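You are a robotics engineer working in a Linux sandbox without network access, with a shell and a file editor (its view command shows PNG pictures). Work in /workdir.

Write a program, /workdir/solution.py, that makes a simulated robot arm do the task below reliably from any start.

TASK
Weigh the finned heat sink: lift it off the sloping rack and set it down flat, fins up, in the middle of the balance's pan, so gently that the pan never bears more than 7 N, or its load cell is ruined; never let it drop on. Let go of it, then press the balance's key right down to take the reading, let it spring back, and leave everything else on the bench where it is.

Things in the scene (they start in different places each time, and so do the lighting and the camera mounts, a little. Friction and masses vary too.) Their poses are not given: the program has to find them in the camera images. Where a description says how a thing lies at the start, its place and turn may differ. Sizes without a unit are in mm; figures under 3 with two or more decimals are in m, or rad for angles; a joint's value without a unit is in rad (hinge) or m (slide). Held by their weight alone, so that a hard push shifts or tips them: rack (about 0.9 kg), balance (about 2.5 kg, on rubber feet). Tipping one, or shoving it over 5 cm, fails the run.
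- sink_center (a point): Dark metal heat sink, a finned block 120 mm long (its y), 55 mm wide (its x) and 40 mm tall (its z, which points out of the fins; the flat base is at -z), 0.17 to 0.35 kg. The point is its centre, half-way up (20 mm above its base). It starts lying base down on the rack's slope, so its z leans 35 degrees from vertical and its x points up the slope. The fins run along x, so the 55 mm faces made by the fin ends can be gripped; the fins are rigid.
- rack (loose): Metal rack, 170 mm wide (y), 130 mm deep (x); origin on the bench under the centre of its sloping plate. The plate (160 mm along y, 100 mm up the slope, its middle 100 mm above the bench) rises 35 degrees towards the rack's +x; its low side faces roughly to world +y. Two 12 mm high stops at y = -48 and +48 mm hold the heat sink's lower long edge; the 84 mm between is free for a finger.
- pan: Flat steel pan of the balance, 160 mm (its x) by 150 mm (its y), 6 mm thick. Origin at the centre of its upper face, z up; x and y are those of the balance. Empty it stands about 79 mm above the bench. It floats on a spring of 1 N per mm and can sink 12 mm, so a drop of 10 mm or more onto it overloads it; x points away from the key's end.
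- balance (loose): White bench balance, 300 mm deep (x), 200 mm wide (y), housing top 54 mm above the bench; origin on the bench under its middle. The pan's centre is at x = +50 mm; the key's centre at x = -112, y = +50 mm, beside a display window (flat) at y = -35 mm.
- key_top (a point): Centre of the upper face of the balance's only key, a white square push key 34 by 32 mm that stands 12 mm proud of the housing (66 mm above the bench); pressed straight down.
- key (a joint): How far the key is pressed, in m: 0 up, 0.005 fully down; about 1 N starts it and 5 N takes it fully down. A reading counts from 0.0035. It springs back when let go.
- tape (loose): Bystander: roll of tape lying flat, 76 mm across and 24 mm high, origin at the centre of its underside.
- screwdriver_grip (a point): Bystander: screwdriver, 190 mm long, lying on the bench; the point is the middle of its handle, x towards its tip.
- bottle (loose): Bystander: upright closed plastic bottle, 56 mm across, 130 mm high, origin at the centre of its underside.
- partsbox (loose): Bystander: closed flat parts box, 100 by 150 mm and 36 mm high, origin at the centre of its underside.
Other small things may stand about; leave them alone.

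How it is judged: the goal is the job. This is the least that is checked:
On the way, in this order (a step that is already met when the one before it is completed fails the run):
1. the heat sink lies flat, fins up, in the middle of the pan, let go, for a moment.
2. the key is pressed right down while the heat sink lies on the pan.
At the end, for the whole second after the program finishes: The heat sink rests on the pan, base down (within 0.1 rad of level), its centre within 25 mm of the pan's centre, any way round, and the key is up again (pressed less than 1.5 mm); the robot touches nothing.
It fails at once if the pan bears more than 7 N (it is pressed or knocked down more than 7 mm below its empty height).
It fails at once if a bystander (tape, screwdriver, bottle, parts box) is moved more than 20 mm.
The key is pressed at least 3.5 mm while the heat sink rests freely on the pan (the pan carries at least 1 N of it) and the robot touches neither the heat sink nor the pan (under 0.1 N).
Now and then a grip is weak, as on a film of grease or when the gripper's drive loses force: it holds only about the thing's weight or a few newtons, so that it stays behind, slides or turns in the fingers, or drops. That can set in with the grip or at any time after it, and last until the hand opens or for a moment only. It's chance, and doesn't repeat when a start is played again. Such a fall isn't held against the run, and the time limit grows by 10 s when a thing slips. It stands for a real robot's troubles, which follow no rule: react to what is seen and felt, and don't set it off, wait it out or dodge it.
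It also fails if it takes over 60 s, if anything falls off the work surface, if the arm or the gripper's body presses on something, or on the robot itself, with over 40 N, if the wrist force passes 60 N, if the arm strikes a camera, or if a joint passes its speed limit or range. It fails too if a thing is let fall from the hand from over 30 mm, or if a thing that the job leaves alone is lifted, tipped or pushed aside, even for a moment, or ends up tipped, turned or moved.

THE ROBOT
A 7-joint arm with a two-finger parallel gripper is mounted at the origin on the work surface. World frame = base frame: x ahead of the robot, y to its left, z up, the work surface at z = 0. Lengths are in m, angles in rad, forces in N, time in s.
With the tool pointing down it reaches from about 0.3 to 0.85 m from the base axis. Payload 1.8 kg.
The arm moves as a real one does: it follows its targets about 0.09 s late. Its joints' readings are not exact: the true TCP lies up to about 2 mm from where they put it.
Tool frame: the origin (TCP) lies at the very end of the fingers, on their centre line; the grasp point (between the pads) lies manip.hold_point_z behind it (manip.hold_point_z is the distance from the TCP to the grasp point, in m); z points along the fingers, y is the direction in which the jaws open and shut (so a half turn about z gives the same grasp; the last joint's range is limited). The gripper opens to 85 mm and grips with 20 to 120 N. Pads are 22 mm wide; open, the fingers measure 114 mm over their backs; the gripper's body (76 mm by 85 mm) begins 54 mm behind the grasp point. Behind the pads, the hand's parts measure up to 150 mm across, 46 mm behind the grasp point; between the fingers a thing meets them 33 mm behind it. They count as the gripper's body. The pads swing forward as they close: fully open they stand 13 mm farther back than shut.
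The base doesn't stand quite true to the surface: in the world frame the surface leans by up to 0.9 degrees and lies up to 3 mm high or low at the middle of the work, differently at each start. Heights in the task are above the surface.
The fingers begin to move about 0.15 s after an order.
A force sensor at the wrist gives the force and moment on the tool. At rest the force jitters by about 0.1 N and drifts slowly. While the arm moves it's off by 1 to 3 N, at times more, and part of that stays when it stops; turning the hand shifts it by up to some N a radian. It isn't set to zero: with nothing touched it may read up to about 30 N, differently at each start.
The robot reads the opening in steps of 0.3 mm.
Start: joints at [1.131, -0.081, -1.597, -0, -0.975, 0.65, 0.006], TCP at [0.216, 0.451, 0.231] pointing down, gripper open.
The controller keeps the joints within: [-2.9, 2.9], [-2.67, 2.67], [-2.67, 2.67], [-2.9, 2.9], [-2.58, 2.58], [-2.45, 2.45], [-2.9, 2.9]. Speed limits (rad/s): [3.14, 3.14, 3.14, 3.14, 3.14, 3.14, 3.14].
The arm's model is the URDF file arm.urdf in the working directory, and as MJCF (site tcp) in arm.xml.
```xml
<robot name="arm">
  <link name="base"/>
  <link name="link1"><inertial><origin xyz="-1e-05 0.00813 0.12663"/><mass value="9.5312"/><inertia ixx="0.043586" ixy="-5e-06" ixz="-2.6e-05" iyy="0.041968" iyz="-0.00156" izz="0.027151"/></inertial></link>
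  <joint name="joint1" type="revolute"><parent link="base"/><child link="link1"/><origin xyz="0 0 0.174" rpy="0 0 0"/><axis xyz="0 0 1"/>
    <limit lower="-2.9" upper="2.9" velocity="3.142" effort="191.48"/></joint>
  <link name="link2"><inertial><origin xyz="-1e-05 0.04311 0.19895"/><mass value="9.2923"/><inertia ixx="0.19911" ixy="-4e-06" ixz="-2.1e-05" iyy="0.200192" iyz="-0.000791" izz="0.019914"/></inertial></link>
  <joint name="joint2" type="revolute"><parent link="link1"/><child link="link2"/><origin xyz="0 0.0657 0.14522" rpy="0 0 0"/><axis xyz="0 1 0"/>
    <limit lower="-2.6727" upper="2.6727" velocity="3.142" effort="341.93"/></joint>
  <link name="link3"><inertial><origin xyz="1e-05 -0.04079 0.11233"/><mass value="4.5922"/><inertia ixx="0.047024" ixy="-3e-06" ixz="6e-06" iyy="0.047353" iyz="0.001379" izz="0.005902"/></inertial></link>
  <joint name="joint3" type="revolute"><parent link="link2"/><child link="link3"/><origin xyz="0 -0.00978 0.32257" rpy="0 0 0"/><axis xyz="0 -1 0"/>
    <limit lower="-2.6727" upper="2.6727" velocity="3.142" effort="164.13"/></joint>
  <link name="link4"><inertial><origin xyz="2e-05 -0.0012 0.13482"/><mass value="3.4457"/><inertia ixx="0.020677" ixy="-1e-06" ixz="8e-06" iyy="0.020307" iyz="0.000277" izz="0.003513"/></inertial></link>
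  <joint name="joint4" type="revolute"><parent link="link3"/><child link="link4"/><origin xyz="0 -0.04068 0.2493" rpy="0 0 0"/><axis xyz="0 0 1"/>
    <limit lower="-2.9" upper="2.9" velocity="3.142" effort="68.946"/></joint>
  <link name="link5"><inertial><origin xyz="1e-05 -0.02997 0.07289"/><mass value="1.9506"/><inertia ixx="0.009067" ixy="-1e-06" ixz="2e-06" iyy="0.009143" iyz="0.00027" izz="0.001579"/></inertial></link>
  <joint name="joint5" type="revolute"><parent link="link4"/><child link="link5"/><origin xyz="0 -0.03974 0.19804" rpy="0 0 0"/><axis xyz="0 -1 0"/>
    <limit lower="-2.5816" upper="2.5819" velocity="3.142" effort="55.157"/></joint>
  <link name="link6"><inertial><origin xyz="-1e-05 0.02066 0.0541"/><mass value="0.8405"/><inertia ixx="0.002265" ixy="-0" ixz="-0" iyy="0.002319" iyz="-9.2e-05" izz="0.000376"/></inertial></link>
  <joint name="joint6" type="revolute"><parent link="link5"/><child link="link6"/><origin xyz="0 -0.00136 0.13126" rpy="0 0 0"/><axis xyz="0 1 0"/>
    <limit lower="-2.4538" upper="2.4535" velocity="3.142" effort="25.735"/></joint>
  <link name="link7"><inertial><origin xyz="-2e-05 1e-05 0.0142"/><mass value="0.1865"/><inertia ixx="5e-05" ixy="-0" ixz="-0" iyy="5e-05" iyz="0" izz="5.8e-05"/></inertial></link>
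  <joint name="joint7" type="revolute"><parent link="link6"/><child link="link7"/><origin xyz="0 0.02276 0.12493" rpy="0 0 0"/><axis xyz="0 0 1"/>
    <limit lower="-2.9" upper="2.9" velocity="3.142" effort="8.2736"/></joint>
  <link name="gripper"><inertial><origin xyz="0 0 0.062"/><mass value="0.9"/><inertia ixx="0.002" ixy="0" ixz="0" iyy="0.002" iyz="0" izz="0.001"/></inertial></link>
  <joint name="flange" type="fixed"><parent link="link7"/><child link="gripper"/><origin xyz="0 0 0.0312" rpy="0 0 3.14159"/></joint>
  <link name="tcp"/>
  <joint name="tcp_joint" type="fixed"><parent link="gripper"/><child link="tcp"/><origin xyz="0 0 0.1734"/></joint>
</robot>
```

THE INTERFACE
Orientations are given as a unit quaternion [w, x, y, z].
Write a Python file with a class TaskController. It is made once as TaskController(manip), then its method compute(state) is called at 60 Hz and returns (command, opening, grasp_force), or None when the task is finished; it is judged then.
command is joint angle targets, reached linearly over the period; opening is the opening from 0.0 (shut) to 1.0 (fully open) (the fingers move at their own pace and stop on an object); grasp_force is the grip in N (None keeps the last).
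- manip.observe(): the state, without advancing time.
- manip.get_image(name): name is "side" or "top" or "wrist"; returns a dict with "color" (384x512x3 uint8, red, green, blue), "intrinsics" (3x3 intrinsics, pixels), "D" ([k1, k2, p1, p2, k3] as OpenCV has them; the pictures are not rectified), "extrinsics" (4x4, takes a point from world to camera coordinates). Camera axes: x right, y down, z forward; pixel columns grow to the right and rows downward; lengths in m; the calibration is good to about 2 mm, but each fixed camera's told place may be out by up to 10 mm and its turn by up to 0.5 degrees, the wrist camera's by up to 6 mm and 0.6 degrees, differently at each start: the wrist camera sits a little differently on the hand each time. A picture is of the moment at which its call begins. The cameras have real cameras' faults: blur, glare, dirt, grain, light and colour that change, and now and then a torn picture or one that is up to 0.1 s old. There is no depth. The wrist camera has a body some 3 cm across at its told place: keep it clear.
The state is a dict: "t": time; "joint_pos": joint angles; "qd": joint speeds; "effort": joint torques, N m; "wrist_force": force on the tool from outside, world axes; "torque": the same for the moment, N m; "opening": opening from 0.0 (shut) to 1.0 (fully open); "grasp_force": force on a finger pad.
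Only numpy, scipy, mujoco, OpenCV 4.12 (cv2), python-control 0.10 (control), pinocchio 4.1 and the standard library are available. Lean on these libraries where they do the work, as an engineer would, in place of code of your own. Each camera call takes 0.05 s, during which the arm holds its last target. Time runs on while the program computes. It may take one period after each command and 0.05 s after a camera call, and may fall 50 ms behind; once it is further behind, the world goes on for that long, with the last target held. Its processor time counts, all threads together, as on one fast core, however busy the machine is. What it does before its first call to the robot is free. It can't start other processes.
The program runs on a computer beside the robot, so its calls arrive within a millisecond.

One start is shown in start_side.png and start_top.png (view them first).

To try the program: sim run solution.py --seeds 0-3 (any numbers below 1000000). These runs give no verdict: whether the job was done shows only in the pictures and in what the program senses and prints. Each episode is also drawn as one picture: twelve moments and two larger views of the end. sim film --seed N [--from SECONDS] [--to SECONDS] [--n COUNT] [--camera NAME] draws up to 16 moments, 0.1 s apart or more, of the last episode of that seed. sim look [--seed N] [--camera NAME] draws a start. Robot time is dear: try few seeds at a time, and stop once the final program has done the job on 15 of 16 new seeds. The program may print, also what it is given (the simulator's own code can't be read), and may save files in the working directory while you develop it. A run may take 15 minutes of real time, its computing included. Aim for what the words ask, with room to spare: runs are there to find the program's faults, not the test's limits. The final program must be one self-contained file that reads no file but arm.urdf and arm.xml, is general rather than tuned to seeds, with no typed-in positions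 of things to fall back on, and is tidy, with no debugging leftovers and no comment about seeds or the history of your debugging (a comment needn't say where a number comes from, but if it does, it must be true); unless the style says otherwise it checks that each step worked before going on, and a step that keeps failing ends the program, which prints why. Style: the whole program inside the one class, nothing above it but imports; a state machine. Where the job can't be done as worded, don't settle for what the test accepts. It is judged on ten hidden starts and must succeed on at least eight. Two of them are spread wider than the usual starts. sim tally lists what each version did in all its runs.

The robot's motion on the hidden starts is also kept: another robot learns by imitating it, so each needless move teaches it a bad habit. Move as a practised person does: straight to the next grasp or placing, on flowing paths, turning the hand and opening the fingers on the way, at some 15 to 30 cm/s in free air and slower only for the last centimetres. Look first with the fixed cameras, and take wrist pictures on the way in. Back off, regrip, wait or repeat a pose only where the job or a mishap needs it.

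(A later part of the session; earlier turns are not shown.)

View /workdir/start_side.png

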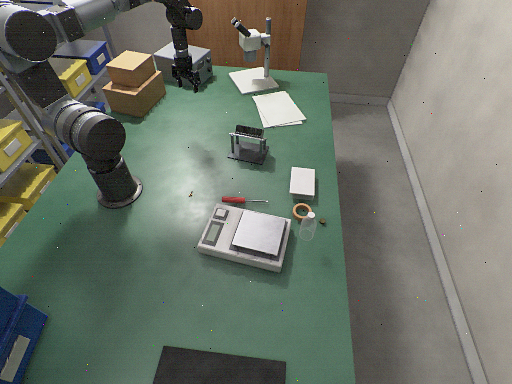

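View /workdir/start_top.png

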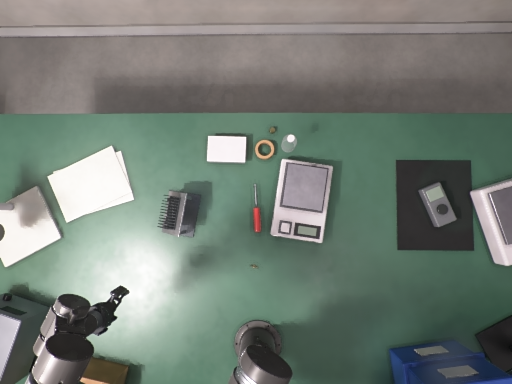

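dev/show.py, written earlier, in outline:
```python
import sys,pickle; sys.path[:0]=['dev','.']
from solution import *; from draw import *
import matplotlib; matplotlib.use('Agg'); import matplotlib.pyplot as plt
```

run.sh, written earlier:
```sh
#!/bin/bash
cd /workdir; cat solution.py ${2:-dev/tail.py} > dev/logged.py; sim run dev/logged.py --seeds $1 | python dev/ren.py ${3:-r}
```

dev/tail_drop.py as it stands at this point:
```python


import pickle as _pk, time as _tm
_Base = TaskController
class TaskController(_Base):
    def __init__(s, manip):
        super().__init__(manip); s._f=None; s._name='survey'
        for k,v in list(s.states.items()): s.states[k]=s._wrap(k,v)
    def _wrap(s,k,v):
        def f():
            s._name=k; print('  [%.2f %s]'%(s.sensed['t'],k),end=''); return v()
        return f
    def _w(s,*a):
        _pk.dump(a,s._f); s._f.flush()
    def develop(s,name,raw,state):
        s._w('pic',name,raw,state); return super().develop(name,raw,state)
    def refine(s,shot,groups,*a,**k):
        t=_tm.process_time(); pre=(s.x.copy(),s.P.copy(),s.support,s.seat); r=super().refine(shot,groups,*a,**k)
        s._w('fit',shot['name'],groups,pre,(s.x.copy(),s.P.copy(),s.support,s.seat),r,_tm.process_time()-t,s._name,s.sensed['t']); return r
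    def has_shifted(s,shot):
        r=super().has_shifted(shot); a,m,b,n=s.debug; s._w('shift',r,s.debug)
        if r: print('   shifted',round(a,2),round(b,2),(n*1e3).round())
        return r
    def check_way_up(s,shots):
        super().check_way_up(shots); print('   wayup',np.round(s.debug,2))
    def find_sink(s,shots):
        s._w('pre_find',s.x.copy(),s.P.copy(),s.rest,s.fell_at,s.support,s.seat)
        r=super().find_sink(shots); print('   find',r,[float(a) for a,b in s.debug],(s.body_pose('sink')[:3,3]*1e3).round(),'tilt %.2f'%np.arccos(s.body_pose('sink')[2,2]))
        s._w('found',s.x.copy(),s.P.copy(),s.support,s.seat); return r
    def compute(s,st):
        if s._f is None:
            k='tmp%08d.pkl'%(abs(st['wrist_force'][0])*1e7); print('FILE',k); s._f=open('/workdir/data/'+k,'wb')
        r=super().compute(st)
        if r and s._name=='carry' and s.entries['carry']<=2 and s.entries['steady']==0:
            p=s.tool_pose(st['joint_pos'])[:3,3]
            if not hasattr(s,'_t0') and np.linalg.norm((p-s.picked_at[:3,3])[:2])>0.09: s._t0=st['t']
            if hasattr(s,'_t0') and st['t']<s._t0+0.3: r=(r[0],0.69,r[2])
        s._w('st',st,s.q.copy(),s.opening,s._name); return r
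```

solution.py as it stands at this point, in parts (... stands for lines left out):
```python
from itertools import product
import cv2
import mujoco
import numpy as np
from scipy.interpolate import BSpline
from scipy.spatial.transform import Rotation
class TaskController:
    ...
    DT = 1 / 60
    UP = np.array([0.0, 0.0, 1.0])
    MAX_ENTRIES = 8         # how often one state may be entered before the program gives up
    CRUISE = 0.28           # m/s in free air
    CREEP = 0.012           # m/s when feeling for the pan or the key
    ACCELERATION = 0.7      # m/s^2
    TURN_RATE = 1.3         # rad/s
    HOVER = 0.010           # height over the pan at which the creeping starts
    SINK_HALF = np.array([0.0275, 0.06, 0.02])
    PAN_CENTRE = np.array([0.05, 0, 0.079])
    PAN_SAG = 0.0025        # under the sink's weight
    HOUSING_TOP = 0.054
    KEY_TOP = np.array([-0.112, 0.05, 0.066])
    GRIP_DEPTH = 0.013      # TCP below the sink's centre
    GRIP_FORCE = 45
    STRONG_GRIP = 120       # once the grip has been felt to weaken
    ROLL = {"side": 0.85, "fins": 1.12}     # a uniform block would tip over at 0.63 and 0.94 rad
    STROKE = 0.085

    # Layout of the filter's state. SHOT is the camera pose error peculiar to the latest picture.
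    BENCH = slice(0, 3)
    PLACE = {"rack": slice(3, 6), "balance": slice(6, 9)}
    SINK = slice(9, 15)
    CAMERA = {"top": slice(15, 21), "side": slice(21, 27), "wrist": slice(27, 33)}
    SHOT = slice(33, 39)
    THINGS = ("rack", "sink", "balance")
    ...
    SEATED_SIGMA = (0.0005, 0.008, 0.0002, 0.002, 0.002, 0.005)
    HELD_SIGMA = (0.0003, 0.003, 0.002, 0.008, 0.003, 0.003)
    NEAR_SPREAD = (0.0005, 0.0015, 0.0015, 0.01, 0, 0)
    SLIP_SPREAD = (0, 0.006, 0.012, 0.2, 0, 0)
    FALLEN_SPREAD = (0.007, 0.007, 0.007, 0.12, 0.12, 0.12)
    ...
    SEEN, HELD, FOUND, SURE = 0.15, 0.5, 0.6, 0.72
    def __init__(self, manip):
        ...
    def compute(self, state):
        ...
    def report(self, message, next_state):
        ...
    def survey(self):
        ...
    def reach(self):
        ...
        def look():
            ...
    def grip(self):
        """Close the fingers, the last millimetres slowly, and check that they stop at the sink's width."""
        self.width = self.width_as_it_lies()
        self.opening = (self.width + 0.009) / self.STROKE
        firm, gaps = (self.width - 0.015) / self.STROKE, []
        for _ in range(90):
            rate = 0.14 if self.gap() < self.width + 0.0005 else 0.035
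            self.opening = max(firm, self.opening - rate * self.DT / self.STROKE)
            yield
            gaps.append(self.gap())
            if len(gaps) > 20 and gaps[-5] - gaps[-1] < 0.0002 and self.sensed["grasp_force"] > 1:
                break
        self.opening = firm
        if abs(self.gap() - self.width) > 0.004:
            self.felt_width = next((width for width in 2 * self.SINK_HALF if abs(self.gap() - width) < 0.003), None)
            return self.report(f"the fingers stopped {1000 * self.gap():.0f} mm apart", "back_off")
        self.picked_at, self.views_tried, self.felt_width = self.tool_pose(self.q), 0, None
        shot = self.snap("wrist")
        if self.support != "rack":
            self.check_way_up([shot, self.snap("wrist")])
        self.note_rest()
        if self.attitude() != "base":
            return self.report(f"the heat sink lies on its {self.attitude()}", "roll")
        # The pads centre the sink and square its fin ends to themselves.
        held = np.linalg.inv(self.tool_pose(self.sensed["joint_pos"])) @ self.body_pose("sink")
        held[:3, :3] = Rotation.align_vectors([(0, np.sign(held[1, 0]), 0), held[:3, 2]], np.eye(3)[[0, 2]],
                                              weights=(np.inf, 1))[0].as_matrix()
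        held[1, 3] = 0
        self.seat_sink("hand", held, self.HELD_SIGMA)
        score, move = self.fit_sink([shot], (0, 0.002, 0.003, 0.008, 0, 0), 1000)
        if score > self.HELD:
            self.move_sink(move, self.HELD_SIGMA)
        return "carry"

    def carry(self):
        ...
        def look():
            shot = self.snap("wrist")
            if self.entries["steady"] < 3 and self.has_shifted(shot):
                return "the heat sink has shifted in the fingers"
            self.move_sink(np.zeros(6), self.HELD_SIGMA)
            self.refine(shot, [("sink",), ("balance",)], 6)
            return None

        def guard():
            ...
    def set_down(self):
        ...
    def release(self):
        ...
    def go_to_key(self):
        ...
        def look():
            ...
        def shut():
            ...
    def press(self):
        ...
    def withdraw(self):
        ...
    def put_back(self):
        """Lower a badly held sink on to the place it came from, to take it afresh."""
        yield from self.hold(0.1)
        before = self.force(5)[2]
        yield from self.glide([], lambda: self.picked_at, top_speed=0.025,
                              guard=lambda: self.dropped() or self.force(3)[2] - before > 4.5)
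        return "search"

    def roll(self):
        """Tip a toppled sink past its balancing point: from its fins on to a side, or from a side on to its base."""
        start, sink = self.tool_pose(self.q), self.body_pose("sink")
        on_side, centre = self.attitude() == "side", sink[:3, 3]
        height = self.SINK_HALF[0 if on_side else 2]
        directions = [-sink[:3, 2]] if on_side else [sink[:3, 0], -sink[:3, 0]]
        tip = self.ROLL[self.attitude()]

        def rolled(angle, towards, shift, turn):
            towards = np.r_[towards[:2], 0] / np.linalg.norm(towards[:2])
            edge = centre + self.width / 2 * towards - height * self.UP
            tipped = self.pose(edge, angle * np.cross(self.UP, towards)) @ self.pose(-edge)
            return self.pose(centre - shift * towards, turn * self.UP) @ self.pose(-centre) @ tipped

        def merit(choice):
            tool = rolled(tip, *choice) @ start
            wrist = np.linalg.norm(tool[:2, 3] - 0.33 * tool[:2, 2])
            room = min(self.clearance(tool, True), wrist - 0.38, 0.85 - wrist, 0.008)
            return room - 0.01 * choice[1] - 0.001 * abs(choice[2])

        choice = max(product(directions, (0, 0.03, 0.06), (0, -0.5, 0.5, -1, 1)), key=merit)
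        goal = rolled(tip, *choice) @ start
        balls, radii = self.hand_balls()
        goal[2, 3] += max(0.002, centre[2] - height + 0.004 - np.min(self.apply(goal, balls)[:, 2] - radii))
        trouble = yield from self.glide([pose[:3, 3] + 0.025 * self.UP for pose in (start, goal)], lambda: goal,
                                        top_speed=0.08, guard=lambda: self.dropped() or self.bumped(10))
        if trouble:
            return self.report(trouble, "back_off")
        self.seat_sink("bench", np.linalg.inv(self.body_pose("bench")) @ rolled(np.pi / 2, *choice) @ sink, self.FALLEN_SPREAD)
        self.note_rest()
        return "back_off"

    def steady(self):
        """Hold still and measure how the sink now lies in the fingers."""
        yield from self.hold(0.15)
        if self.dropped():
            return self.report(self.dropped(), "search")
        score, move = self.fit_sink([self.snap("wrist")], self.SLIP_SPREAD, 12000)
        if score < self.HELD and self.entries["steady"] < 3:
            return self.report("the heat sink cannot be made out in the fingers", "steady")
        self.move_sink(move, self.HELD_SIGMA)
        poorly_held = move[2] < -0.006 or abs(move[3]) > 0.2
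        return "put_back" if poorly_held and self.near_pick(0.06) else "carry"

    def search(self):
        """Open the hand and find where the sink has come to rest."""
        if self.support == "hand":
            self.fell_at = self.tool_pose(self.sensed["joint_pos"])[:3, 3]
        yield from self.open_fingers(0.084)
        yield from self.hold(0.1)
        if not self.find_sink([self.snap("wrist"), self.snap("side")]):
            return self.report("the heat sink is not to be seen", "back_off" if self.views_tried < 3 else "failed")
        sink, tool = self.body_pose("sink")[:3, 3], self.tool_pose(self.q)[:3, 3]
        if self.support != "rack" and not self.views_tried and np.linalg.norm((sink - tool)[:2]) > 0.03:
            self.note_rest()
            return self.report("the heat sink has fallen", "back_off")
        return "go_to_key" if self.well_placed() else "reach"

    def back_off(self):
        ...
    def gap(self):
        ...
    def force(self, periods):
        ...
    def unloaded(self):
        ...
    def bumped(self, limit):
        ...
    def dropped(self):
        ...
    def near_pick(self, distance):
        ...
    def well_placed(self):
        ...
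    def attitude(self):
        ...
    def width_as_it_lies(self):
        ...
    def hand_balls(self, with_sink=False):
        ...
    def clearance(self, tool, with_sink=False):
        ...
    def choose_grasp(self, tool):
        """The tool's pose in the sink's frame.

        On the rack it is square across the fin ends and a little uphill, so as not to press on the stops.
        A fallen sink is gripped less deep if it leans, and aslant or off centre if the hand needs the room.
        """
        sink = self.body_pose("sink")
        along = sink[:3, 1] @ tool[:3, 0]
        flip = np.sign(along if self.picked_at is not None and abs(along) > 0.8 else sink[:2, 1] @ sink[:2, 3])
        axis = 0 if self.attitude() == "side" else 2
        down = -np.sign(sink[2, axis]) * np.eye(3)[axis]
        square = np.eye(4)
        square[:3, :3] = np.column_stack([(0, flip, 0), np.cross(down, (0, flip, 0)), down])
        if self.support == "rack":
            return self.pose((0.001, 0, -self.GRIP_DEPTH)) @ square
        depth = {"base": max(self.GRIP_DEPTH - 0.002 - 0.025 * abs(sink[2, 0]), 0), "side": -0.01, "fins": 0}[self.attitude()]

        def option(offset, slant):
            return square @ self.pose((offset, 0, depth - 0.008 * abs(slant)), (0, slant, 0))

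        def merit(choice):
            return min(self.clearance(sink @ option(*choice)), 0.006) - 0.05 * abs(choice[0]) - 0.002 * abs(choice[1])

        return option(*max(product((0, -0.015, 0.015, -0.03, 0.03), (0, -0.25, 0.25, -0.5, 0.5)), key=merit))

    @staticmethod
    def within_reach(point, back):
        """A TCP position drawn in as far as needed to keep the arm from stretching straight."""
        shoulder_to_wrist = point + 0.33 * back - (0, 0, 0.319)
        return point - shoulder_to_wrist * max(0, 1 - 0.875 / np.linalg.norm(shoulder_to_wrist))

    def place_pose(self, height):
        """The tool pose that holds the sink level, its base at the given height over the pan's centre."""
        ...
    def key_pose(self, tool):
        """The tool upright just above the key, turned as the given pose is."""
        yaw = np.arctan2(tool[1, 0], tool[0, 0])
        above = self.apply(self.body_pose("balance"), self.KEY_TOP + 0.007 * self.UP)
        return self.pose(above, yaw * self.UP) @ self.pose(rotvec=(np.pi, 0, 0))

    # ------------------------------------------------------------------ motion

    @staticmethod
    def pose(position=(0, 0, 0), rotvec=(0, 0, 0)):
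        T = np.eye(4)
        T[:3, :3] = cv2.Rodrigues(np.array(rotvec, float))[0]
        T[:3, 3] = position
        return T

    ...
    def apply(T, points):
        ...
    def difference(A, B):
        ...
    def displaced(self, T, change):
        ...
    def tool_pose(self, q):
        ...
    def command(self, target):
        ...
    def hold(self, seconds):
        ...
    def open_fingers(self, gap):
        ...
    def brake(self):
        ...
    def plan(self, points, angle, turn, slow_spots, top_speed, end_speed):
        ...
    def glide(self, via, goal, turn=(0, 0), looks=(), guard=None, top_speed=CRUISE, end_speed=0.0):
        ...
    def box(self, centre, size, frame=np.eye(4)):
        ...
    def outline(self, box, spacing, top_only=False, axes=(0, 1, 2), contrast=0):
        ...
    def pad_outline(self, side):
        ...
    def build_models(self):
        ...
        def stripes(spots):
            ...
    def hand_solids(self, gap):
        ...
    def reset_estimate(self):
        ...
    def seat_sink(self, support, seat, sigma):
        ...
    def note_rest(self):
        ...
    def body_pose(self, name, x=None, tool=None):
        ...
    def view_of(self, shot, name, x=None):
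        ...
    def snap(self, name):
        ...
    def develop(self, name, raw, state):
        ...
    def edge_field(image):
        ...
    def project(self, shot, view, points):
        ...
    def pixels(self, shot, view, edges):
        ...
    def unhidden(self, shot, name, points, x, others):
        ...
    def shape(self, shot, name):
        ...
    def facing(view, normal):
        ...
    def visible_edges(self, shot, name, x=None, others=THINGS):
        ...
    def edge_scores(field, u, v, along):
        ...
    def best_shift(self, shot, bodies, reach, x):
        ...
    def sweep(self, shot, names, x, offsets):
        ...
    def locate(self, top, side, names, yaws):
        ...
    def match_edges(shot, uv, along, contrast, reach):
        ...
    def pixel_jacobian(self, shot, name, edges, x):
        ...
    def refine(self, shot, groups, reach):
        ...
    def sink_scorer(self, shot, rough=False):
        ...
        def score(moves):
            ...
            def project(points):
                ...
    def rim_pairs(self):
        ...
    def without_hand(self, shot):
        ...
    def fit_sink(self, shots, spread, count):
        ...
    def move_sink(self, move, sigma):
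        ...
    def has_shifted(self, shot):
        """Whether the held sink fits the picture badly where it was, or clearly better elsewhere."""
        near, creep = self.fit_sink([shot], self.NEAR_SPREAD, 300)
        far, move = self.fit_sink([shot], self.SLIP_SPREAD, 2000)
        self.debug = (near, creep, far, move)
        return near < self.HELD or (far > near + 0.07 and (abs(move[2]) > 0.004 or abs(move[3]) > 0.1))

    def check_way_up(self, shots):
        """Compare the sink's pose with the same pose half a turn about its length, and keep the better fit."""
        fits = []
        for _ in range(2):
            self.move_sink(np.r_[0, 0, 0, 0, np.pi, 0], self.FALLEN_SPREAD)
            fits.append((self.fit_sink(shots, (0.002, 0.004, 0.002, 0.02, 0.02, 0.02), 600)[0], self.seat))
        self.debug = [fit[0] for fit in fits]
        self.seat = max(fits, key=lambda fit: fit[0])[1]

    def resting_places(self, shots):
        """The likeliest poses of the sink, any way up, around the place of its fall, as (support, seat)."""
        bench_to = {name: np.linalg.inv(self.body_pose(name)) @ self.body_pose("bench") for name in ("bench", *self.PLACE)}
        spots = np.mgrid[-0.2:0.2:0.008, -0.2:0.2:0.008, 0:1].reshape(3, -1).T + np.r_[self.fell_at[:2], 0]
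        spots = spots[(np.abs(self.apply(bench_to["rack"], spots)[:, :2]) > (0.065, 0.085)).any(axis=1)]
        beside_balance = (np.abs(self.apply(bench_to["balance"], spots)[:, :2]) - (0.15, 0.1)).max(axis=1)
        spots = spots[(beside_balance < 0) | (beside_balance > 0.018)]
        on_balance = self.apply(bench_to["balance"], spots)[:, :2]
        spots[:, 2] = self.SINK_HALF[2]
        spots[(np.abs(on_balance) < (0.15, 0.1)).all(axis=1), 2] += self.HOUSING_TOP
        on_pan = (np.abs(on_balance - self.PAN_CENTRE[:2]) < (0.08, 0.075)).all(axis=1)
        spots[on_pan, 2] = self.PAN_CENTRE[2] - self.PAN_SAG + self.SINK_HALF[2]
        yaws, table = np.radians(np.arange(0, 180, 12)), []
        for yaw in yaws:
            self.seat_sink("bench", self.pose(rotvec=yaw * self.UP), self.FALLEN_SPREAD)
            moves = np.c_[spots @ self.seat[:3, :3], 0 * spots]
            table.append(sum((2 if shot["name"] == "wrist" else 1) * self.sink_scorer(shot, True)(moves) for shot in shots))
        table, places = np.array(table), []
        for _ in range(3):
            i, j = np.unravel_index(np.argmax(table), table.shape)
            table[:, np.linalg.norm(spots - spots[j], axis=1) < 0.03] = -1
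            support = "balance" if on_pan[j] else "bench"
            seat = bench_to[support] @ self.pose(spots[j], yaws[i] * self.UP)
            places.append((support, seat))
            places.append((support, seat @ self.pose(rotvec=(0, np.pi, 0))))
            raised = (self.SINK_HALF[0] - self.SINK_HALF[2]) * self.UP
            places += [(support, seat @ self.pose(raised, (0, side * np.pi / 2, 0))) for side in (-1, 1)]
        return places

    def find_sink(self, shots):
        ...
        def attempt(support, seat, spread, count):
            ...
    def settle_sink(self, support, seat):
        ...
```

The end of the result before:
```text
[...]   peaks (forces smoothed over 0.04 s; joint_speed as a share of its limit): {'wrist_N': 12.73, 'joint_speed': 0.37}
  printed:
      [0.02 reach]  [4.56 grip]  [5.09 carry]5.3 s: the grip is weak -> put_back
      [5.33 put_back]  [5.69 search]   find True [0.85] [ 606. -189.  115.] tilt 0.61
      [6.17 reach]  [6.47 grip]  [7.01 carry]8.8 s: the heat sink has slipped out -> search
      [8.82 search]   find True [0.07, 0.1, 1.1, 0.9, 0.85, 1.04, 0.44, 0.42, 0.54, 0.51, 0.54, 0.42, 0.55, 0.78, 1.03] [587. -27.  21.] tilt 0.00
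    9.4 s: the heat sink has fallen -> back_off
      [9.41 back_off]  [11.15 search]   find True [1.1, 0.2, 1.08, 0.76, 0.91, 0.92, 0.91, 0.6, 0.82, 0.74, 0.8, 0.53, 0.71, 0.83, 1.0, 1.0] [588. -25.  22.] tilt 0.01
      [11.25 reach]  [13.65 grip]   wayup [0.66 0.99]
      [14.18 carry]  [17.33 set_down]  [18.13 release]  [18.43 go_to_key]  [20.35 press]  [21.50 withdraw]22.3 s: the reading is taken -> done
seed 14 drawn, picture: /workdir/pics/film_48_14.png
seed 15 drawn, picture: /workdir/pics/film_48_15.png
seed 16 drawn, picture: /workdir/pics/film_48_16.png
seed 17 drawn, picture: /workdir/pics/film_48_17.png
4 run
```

```bash
cd /workdir; python - <<'E'
t=open('dev/tail_drop.py').read().replace(">0.09: s._t0",">0.11: s._t0").replace("    def find_sink(","""    def glide(s,via,goal,**k):
        if s._name=='carry' and not hasattr(s,'_t0'): k['turn']=(0.03,-0.07)
        return super().glide(via,goal,**k)
    def find_sink(""")
open('dev/tail_tumble.py','w').write(t)
E
dev/run.sh 14-15 dev/tail_tumble.py k; dev/run.sh 17 dev/tail_tumble.py k
```

```text
seed 14: ran (56.63 s, 3.55 s of it while the program computed)
  peaks (forces smoothed over 0.04 s; joint_speed as a share of its limit): {'wrist_N': 9.49, 'joint_speed': 0.54}
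  printed:
      [0.02 reach]  [3.26 grip]  [3.79 carry]5.8 s: the heat sink has slipped out -> search
      [5.81 search]   find True [0.06, 0.13, 0.8, 0.64, 1.17, 1.09, 0.69, 0.63, 1.04, 0.72, 0.7, 0.49, 0.88, 0.68, 1.08, 1.03] [533.  29.  26.] tilt 1.58
    6.4 s: the heat sink has fallen -> back_off
      [6.39 back_off]  [7.80 search]   find True [1.16, 0.11, 0.81, 0.67, 1.13, 0.86, 0.72, 0.57, 0.9, 0.69, 0.36, 0.35, 0.43, 0.41, 1.05, 1.05] [534.  30.  26.] tilt 1.60
      [7.90 reach]  [10.38 grip]   wayup [0.85 0.81]
    10.9 s: the heat sink lies on its side -> roll
      [10.94 roll]11.1 s: the hand has bumped into something -> back_off
      [11.07 back_off]  [12.96 search]   find True [1.03, 0.11, 0.79, 0.7, 1.07, 1.04, 0.73, 0.54, 0.9, 0.9, 0.74, 0.6, 1.03, 1.08, 1.03] [541.  24.  26.] tilt 1.59
      [13.06 reach]  [15.43 grip]   wayup [0.82 0.88]
    16.0 s: the heat sink lies on its side -> roll
      [16.00 roll]  [17.37 back_off]  [19.60 search]   find True [0.6, 0.1, 0.61, 0.79, 0.42, 0.38, 0.36, 0.33, 0.34, 0.34, 0.3, 0.28, 0.32, 0.32, 0.51] [573.  -2.  19.] tilt 3.11
      [19.70 reach]  [21.97 grip]   wayup [0.33 0.66]
    22.5 s: the heat sink lies on its fins -> roll
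      [22.50 roll]  [24.12 back_off]  [26.58 search]   find True [0.25, 0.08, 0.65, 0.78, 0.49, 0.46, 0.31, 0.28, 0.32, 0.32, 0.35, 0.4, 0.36, 0.37, 0.54] [550.  14.  18.] tilt 3.11
      [26.68 reach]  [29.13 grip]   wayup [0.34 0.64]
    29.7 s: the heat sink lies on its fins -> roll
      [29.67 roll]  [31.32 back_off]  [33.80 search]   find True [0.22, 0.08, 0.63, 0.8, 0.46, 0.47, 0.35, 0.31, 0.34, 0.32, 0.33, 0.35, 0.34, 0.3, 0.53] [557.   6.  18.] tilt 3.11
      [33.90 reach]  [36.28 grip]   wayup [0.35 0.65]
    36.8 s: the heat sink lies on its fins -> roll
      [36.82 roll]  [38.43 back_off]  [40.90 search]   find True [0.25, 0.14, 0.61, 0.79, 0.5, 0.41, 0.51, 0.56, 0.48, 0.41, 0.35, 0.36, 0.37, 0.35] [539.  18.  18.] tilt 3.11
      [41.00 reach]  [43.51 grip]   wayup [0.35 0.63]
    44.0 s: the heat sink lies on its fins -> roll
      [44.04 roll]  [45.69 back_off]  [48.17 search]   find True [0.23, 0.11, 0.66, 0.8, 0.48, 0.44, 0.52, 0.62, 0.36, 0.37, 0.36, 0.36, 0.35, 0.35, 0.72, 0.54] [544.  11.  18.] tilt 3.11
      [48.27 reach]  [50.68 grip]   wayup [0.36 0.63]
    51.2 s: the heat sink lies on its fins -> roll
      [51.22 roll]  [52.87 back_off]55.3 s: the step 'search' keeps failing -> failed
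seed 15: ran (61.83 s, 3.45 s of it while the program computed)
  peaks (forces smoothed over 0.04 s; joint_speed as a share of its limit): {'wrist_N': 5.63, 'joint_speed': 0.42}
  printed:
      [0.02 reach]  [4.64 grip]  [5.16 carry]7.1 s: the heat sink has slipped out -> search
      [7.08 search]   find True [0.08, 0.09, 0.52, 0.83, 0.42, 0.4, 0.34, 0.28, 0.33, 0.33, 0.37, 0.37, 0.27, 0.34, 0.75] [582.   6.  19.] tilt 3.13
    7.7 s: the heat sink has fallen -> back_off
      [7.66 back_off]  [9.16 search]   find True [0.83, 0.22, 0.61, 0.82, 0.45, 0.54, 0.37, 0.42, 0.4, 0.42, 0.31, 0.29, 0.29, 0.31, 0.72, 0.73] [582.   6.  20.] tilt 3.12
      [9.26 reach]  [12.57 grip]   wayup [0.38 0.79]
    13.1 s: the heat sink lies on its fins -> roll
      [13.12 roll]  [14.77 back_off]  [17.25 search]   find True [0.21, 0.22, 0.72, 0.95, 0.6, 0.5, 0.35, 0.31, 0.39, 0.35, 0.33, 0.36, 0.32, 0.31, 0.88, 0.64] [584.  -1.  19.] tilt 3.12
      [17.35 reach]  [19.79 grip]   wayup [0.37 0.79]
    20.3 s: the heat sink lies on its fins -> roll
      [20.34 roll]  [21.99 back_off]  [24.48 search]   find True [0.19, 0.25, 0.72, 0.94, 0.57, 0.47, 0.37, 0.33, 0.39, 0.38, 0.36, 0.39, 0.35, 0.35, 0.62] [586. -12.  18.] tilt 3.12
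      [24.57 reach]  [26.98 grip]   wayup [0.39 0.8 ]
    27.5 s: the heat sink lies on its fins -> roll
      [27.53 roll]  [29.18 back_off]  [31.65 search]   find True [0.2, 0.26, 0.72, 0.94, 0.57, 0.48, 0.38, 0.34, 0.38, 0.37, 0.35, 0.39, 0.36, 0.33, 0.88, 0.65] [588. -19.  19.] tilt 3.12
      [31.75 reach]  [34.17 grip]   wayup [0.4  0.78]
    34.7 s: the heat sink lies on its fins -> roll
      [34.73 roll]  [36.38 back_off]  [38.86 search]   find True [0.23, 0.05, 0.72, 0.9, 0.5, 0.47, 0.37, 0.34, 0.38, 0.39, 0.34, 0.41, 0.35, 0.34, 0.88, 0.65] [588. -23.  19.] tilt 3.11
      [38.96 reach]  [41.38 grip]   wayup [0.39 0.77]
    41.9 s: the heat sink lies on its fins -> roll
      [41.92 roll]  [43.58 back_off]  [46.08 search]   find True [0.24, 0.18, 0.75, 0.98, 0.62, 0.51, 0.35, 0.29, 0.37, 0.36, 0.35, 0.36, 0.34, 0.28, 0.91, 0.66] [589. -28.  19.] tilt 3.12
      [46.17 reach]  [48.65 grip]   wayup [0.39 0.81]
    49.2 s: the heat sink lies on its fins -> roll
      [49.20 roll]  [50.85 back_off]  [53.33 search]   find True [0.2, 0.14, 0.74, 0.96, 0.58, 0.48, 0.37, 0.35, 0.35, 0.33, 0.34, 0.38, 0.32, 0.3, 0.9, 0.66] [592. -37.  18.] tilt 3.12
      [53.43 reach]  [55.85 grip]   wayup [0.38 0.78]
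    56.4 s: the heat sink lies on its fins -> roll
      [56.40 roll]  [58.05 back_off]60.5 s: the step 'search' keeps failing -> failed
seed 14 drawn, picture: /workdir/pics/film_50_14.png
seed 15 drawn, picture: /workdir/pics/film_50_15.png
2 run
seed 17: ran (21.65 s, 0.95 s of it while the program computed)
  peaks (forces smoothed over 0.04 s; joint_speed as a share of its limit): {'wrist_N': 12.83, 'joint_speed': 0.4}
  printed:
      [0.02 reach]  [4.49 grip]  [5.03 carry]6.9 s: the heat sink has slipped out -> search
      [6.91 search]   find True [0.04, 0.06, 1.24, 0.84, 0.86, 1.07, 1.1, 0.75, 0.83, 1.0, 0.38, 0.32, 0.41, 0.47, 1.14, 1.14] [569.  35.  21.] tilt 0.00
    7.5 s: the heat sink has fallen -> back_off
      [7.49 back_off]  [9.03 search]   find True [1.2, 0.23, 1.2, 0.89, 0.89, 1.05, 1.05, 0.83, 0.83, 1.0, 0.42, 0.31, 0.39, 0.42, 1.1, 1.1] [569.  36.  21.] tilt 0.00
      [9.13 reach]  [11.63 grip]   wayup [0.62 1.07]
      [12.17 carry]  [15.10 set_down]  [16.07 release]  [16.37 go_to_key]  [18.27 press]  [19.52 withdraw]20.4 s: the reading is taken -> done
seed 17 drawn, picture: /workdir/pics/film_51_17.png
1 run
```

```bash
cd /workdir; sim film --seed 15 --from 13.2 --to 16.4 --n 12 --camera wrist; cat > dev/ab.py <<'E'
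import sys,time; sys.path[:0]=['dev','.']
from show import *
L=load('k14'); c=TaskController(None); ims=[]; st=None; k=0; shots=[]
for e in L:
    if e[0]=='st': st=e
    if e[0]=='fit': fit=e[4]
    if e[0]=='pic':
        s=c.develop(*e[1:])
        if st and st[4]=='grip' and k<4:
            k+=1; c.x,c.P,c.support,c.seat=fit; c.x=c.x.copy(); shots.append((s,fit))
            if k%2:
                for _ in range(2):
                    c.move_sink(np.r_[0,0,0,0,np.pi,0],c.FALLEN_SPREAD); seat=c.seat; sc,m=c.fit_sink([s],(0.002,0.004,0.002,0.02,0.02,0.02),600); c.move_sink(m,c.FALLEN_SPREAD); print(sc,m*1e3); ims.append(draw(c,s,['sink'],2)[150:,250:800]); c.seat=seat
pickle.dump(shots,open('data/ab.pkl','wb'))
mont(ims,4)
E
python dev/ab.py
```

View /workdir/pics/a.png

```text
picture: /workdir/pics/part_1_15.png
0.5805402747699364 [ -1.9   0.4   2.8 -10.7   4.1  -6.9]
0.92303800478996 [ 1.3  0.7 -0.9  5.8 -9.6  4.2]
0.8454531190683122 [-0.4  1.2 -3.6 23.8 -9.5  5.5]
0.849681312776802 [ 0.8  1.1  2.2  6.6 16.7 -1.6]
```

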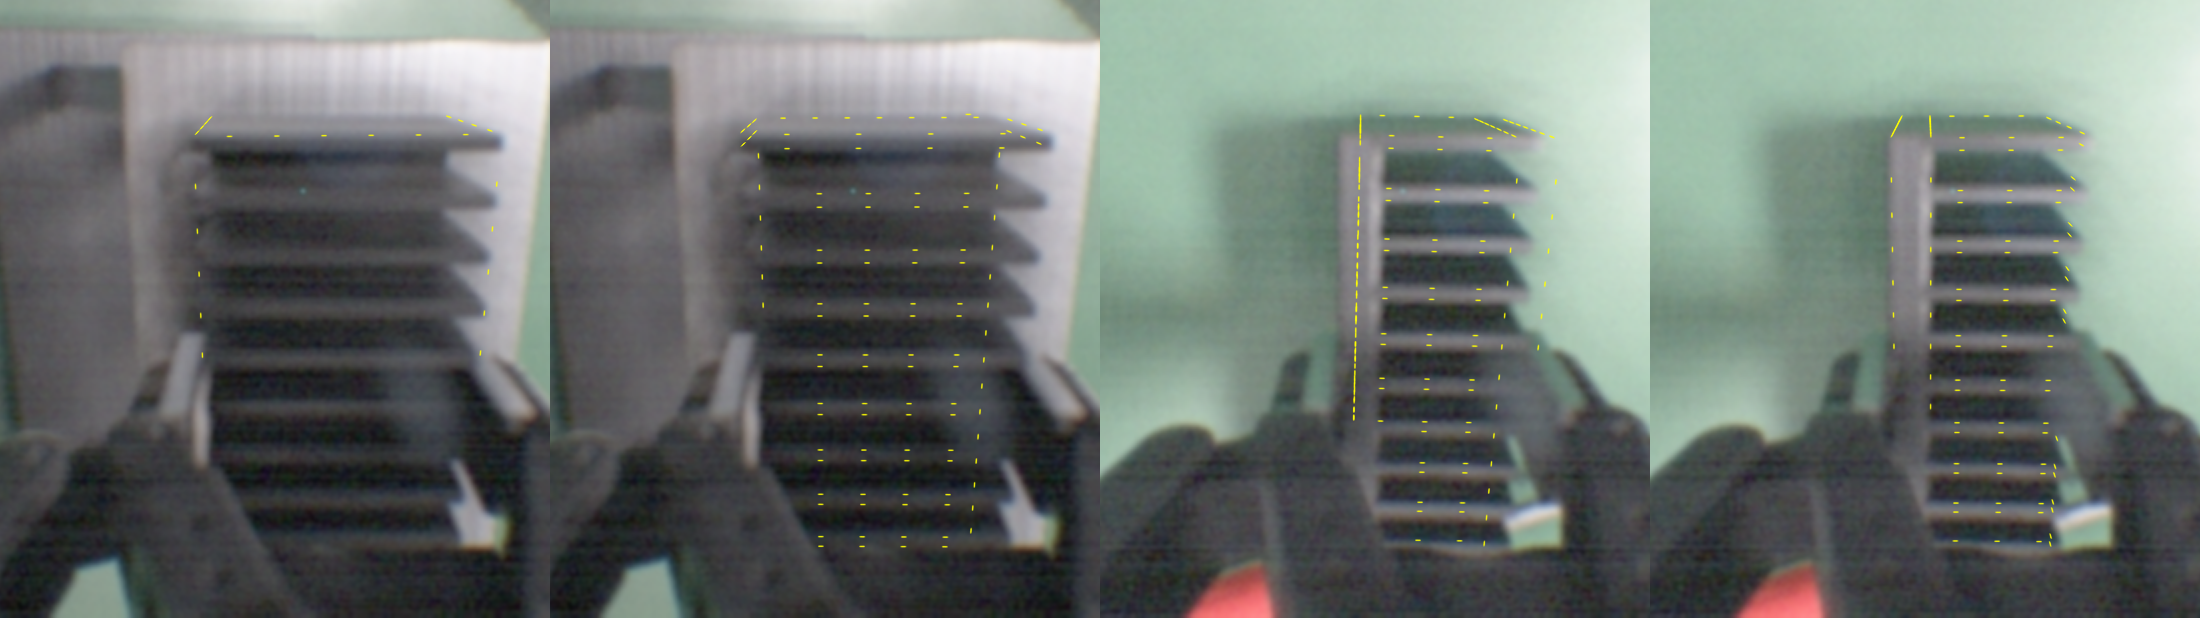

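View /workdir/pics/part_1_15.png

```bash
cd /workdir; cat > dev/rl.py <<'E'
import sys; sys.path[:0]=['dev','.']
from show import *
for n,a,b in [('k15',14.3,15.6),('k14',10.85,11.15)]:
  L=load(n); c=TaskController(None)
  for e in [e for e in L if e[0]=='st' and a<e[1]['t']<b][::3]:
    T=c.tool_pose(e[1]['joint_pos']); print('%.2f'%e[1]['t'],e[4],T[:3,3]*1e3,'tilt %.2f gap %.1f gf %.0f'%(np.arccos(-T[2,2]),e[1]['opening']*85,e[1]['grasp_force']),e[1]['wrist_force'])
E
python dev/rl.py
```

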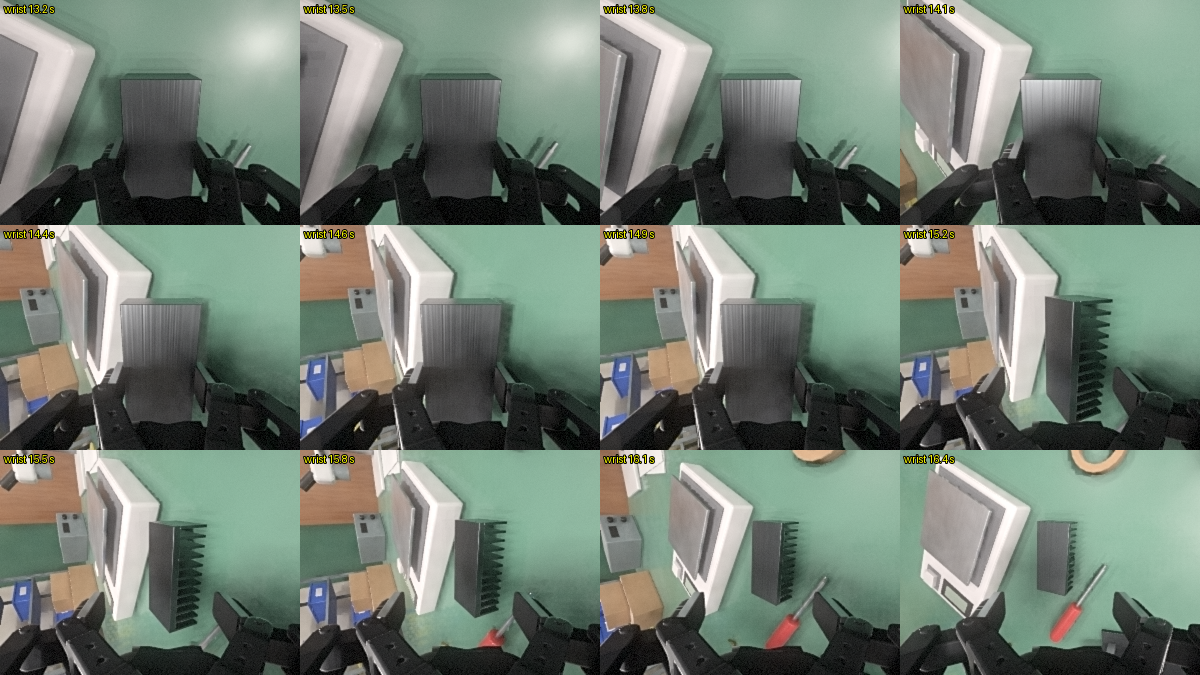

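```text
14.32 roll [586.7 -12.9  48.7] tilt 0.90 gap 53.5 gf 48 [ 0.6 -1.9 -0.3]
14.37 roll [587.5 -14.8  49.1] tilt 0.95 gap 53.5 gf 48 [ 0.5 -0.8  0.3]
14.42 roll [588.3 -16.7  49.2] tilt 1.00 gap 53.5 gf 48 [-0.7 -1.3  0. ]
14.47 roll [589.2 -18.7  48.8] tilt 1.04 gap 53.5 gf 48 [-1.4 -1.6  0. ]
14.52 roll [590.1 -20.5  47.6] tilt 1.07 gap 53.5 gf 48 [-1.2 -1.6  1.1]
14.57 roll [590.7 -22.   45.5] tilt 1.10 gap 53.5 gf 48 [-1.2 -2.8  0. ]
14.62 roll [590.7 -22.7  42.9] tilt 1.12 gap 53.5 gf 48 [-0.7 -2.  -1. ]
14.67 roll [590.5 -22.8  40.6] tilt 1.13 gap 53.5 gf 48 [-0.5 -1.3 -0.3]
14.72 roll [590.4 -22.5  39.2] tilt 1.14 gap 53.5 gf 48 [-0.9 -1.8 -1.3]
14.77 back_off [590.8 -22.2  39.5] tilt 1.15 gap 53.5 gf 48 [-1.2 -1.6 -1.5]
14.82 back_off [591.9 -22.6  41.3] tilt 1.15 gap 53.5 gf 48 [-0.6 -0.8  0.3]
14.87 back_off [593.2 -23.4  42.9] tilt 1.14 gap 53.5 gf 48 [-0.3 -1.8  0.7]
14.92 back_off [593.8 -23.7  43.2] tilt 1.14 gap 53.5 gf 48 [-0.8 -1.9 -0.4]
14.97 back_off [593.4 -23.4  43.7] tilt 1.14 gap 59.3 gf 1 [-0.8 -2.3  0.5]
15.02 back_off [593.4 -23.3  44.6] tilt 1.15 gap 66.5 gf 0 [-0.6 -1.   2.2]
15.07 back_off [593.6 -23.5  45.7] tilt 1.15 gap 73.3 gf 0 [-0.5 -1.5  2.3]
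15.12 back_off [594.1 -23.9  46.5] tilt 1.15 gap 79.9 gf 0 [-0.3 -1.   2.4]
15.17 back_off [594.4 -24.3  47. ] tilt 1.14 gap 84.7 gf 0 [-1.1 -0.8  2.3]
15.22 back_off [594.8 -24.9  47.3] tilt 1.14 gap 84.9 gf 0 [-1.2 -0.9  2.1]
15.27 back_off [595.3 -25.9  47.8] tilt 1.14 gap 84.9 gf 0 [-1.3 -0.4  1.5]
15.32 back_off [596.4 -28.   49. ] tilt 1.14 gap 84.9 gf 0 [-0.8 -1.2  2.1]
15.37 back_off [598.2 -31.6  51.4] tilt 1.14 gap 84.9 gf 0 [-1.1 -0.4  1.9]
15.42 back_off [600.9 -36.3  55.2] tilt 1.14 gap 84.9 gf 0 [-0.5 -1.2  3. ]
15.47 back_off [604.1 -41.4  59.4] tilt 1.14 gap 84.9 gf 0 [-1.2 -1.5  3.7]
15.52 back_off [606.6 -46.1  63.2] tilt 1.14 gap 84.9 gf 0 [-0.9 -0.9  2.5]
15.57 back_off [608.4 -50.2  66.5] tilt 1.14 gap 84.9 gf 0 [-1.1 -1.7  2. ]
10.86 grip [534.2  29.   36.1] tilt 0.04 gap 39.0 gf 38 [ 1.   2.3 23.2]
10.91 grip [535.9  29.   36.8] tilt 0.04 gap 38.8 gf 47 [ 4.9  2.9 -1.7]
11.06 roll [535.1  29.   36.2] tilt 0.04 gap 38.8 gf 48 [3.2 2.5 4. ]
11.11 back_off [535.1  29.   36.2] tilt 0.04 gap 38.8 gf 48 [3.3 2.2 0.2]
```

```bash
cd /workdir; python - <<'E'
s=open('solution.py').read()
def rep(a,b):
    global s
    assert s.count(a)==1,(s.count(a),a); s=s.replace(a,b)
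def between(a,b,new):
    global s
    i=s.index(a); j=s.index(b,i) if b else len(s); s=s[:i]+new+s[j:]
between('''    def roll(self):''','''    def steady(self):''','''    def roll(self):
        """Tip a sink that lies on its side past its balancing point, so that it settles on its base when let go."""
        yield from self.hold(0.1)
        start, sink = self.tool_pose(self.q), self.body_pose("sink")
        centre, fins = sink[:3, 3], np.r_[sink[:2, 2], 0] / np.linalg.norm(sink[:2, 2])
        edge = centre - self.SINK_HALF[2] * fins - self.SINK_HALF[0] * self.UP

        def rolled(angle, shift, turn):
            tipped = self.pose(edge + 0.002 * self.UP, angle * np.cross(fins, self.UP)) @ self.pose(-edge)
            return self.pose(centre + shift * fins, turn * self.UP) @ self.pose(-centre) @ tipped

        def merit(choice):
            tool = rolled(self.ROLL, *choice) @ start
            wrist = np.linalg.norm(tool[:2, 3] - self.WRIST_TO_TCP * tool[:2, 2])
            room = min(self.clearance(tool, True), wrist - 0.38, 0.85 - wrist, 0.008)
            return room - 0.01 * choice[0] - 0.001 * abs(choice[1])

        choice = max(product((0, 0.03, 0.06), (0, -0.5, 0.5, -1, 1)), key=merit)
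        goal = rolled(self.ROLL, *choice) @ start
        trouble = yield from self.glide([pose[:3, 3] + 0.025 * self.UP for pose in (start, goal)], lambda: goal,
                                        top_speed=0.08, guard=lambda: self.dropped() or self.bumped(10))
        if trouble:
            return self.report(trouble, "back_off")
        landed = np.linalg.inv(self.body_pose("bench")) @ rolled(np.pi / 2, *choice) @ sink
        self.seat_sink("bench", landed, self.FALLEN_SPREAD)
        self.note_rest()
        return "back_off"

''')
rep('    ROLL = {"side": 0.85, "fins": 1.12}     # a uniform block would tip over at 0.63 and 0.94 rad\n','    ROLL = 0.85             # rad; a uniform block on its side would tip over at 0.63\n    WRIST_TO_TCP = 0.33\n')
rep("point + 0.33 * back","point + self.WRIST_TO_TCP * back")
rep("    @staticmethod\n    def within_reach(point","    def within_reach(self, point")
between('''        shot = self.snap("wrist")
        if self.support != "rack":''','''        score, move = self.fit_sink([shot], (0, 0.002''','''        # The pads centre the sink and square the gripped faces to themselves.
        tool, shot = self.tool_pose(self.sensed["joint_pos"]), self.snap("wrist")
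        held = np.linalg.inv(tool) @ self.body_pose("sink")
        gripped = 2 if self.attitude() == "side" else 0
        held[:3, :3] = Rotation.align_vectors([(0, np.sign(held[1, gripped]), 0), held[:3, 1]], np.eye(3)[[gripped, 1]],
                                              weights=(np.inf, 1))[0].as_matrix()
        held[1, 3] = 0
        self.note_rest()
        if self.attitude() == "side":
            self.seat_sink("bench", np.linalg.inv(self.body_pose("bench")) @ tool @ held, self.FALLEN_SPREAD)
            self.find_base_side(shot)
            return self.report("the heat sink lies on its side", "roll")
        self.seat_sink("hand", held, self.HELD_SIGMA)
''')
between('''    def check_way_up(''','''    def resting_places(''','''    def find_base_side(self, shot):
        """Of a sink on its side, turn the pose over if need be so that the base is at the rim without stripes."""
        top = np.sign(self.body_pose("sink")[2, 0]) * self.SINK_HALF[0]

        def stripiness(z):
            line = np.array([(top, y, z) for y in np.arange(-0.056, 0.056, 0.001)])
            uv = self.project(shot, self.view_of(shot, "sink"), line[self.unhidden(shot, "sink", line, self.x, ())])
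            tones = shot["tone"][uv[:, 1].astype(int), uv[:, 0].astype(int)]
            return np.abs(tones[4:] - tones[:-4]).sum() / max(len(tones), 1)

        self.debug = [stripiness(-0.016), stripiness(0.016)]
        if stripiness(-0.016) > stripiness(0.016):
            self.move_sink(np.r_[0, 0, 0, 0, np.pi, 0], self.FALLEN_SPREAD)

''')
rep('''        depth = {"base": max(self.GRIP_DEPTH - 0.002 - 0.025 * abs(sink[2, 0]), 0), "side": -0.01, "fins": 0}[self.attitude()]
''','''        depth = -0.01 if self.attitude() == "side" else max(self.GRIP_DEPTH - 0.002 - 0.025 * abs(sink[2, 0]), 0)
''')
rep('''        return "go_to_key" if self.well_placed() else "reach"
''','''        if self.attitude() == "fins":
            return self.report("the heat sink lies on its fins, and I cannot turn it over",
                               "back_off" if self.views_tried < 2 else "failed")
        return "go_to_key" if self.well_placed() else "reach"
''')
open('solution.py','w').write(s)
for f in ['dev/tail.py','dev/tail_drop.py','dev/tail_tumble.py']:
    t=open(f).read().replace("check_way_up","find_base_side"); open(f,'w').write(t)
E
dev/run.sh 14 dev/tail_tumble.py k;  dev/run.sh 18-19 dev/tail_tumble.py k
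```

```text
seed 14: ran (27.98 s, 1.58 s of it while the program computed)
  peaks (forces smoothed over 0.04 s; joint_speed as a share of its limit): {'wrist_N': 13.29, 'joint_speed': 0.41}
  printed:
      [0.02 reach]  [3.25 grip]  [3.78 carry]5.8 s: the heat sink has slipped out -> search
      [5.80 search]   find True [0.05, 0.11, 0.76, 0.58, 0.87, 0.86, 0.64, 0.52, 0.69, 0.69, 0.71, 0.53, 0.75, 0.87, 0.78] [657.  81.  26.] tilt 1.58
    6.4 s: the heat sink has fallen -> back_off
      [6.38 back_off]  [8.21 search]   find True [1.0, 0.07, 0.87, 0.74, 1.01, 1.07, 0.78, 0.67, 0.96, 0.96, 0.38, 0.39, 0.37, 0.44, 1.01, 0.93] [657.  79.  26.] tilt 1.58
      [8.31 reach]  [10.70 grip]   wayup [0.31 0.04]
    11.2 s: the heat sink lies on its side -> roll
      [11.25 roll]  [12.67 back_off]  [14.93 search]   find True [1.13, 0.22, 1.14, 0.86, 0.89, 0.84, 1.14, 0.86, 0.9, 0.84, 0.9, 0.71, 0.64, 0.62, 1.05] [646. 125.  17.] tilt 0.00
      [15.03 reach]  [17.47 grip]  [18.00 carry]  [21.63 set_down]  [22.50 release]  [22.80 go_to_key]  [24.70 press]  [25.85 withdraw]26.7 s: the reading is taken -> done
seed 14 drawn, picture: /workdir/pics/film_52_14.png
1 run
seed 18: ran (20.78 s, 0.98 s of it while the program computed)
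  peaks (forces smoothed over 0.04 s; joint_speed as a share of its limit): {'wrist_N': 12.85, 'joint_speed': 0.27}
  printed:
      [0.02 reach]  [3.38 grip]  [3.92 carry]5.9 s: the heat sink has slipped out -> search
      [5.93 search]   find True [0.1, 0.11, 1.03, 0.65, 0.82, 0.8, 0.42, 0.51, 0.41, 0.48, 0.94, 0.61, 0.8, 0.77, 0.95, 0.94] [648. 123.  22.] tilt 0.01
    6.5 s: the heat sink has fallen -> back_off
      [6.52 back_off]  [8.17 search]   find True [0.99, 0.3, 0.98, 0.73, 0.73, 0.78, 0.48, 0.61, 0.47, 0.47, 0.62, 0.45, 0.57, 0.51, 0.9, 0.9] [648. 122.  22.] tilt 0.01
      [8.27 reach]  [10.65 grip]  [11.18 carry]  [14.40 set_down]  [15.23 release]  [15.53 go_to_key]  [17.45 press]  [18.65 withdraw]19.5 s: the reading is taken -> done
seed 19: ran (21.82 s, 1.07 s of it while the program computed)
  peaks (forces smoothed over 0.04 s; joint_speed as a share of its limit): {'wrist_N': 13.24, 'joint_speed': 0.4}
  printed:
      [0.02 reach]  [3.78 grip]  [4.32 carry]6.3 s: the heat sink has slipped out -> search
      [6.27 search]   find True [0.02, 0.03, 0.61, 0.44, 0.47, 0.61, 0.31, 0.34, 0.25, 0.27, 0.56, 0.48, 0.5, 0.73] [580.  39.  25.] tilt 1.57
    6.8 s: the heat sink has fallen -> back_off
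      [6.85 back_off]  [8.79 search]   find True [0.89, 0.13, 1.15, 0.76, 1.05, 0.97, 0.98, 0.69, 1.03, 0.9, 0.52, 0.44, 0.57, 0.58, 1.08] [564.  55.  18.] tilt 0.00
      [8.89 reach]  [12.25 grip]  [12.77 carry]  [15.58 set_down]  [16.23 release]  [16.53 go_to_key]  [18.45 press]  [19.68 withdraw]20.5 s: the reading is taken -> done
seed 18 drawn, picture: /workdir/pics/film_54_18.png
seed 19 drawn, picture: /workdir/pics/film_54_19.png
2 run
```

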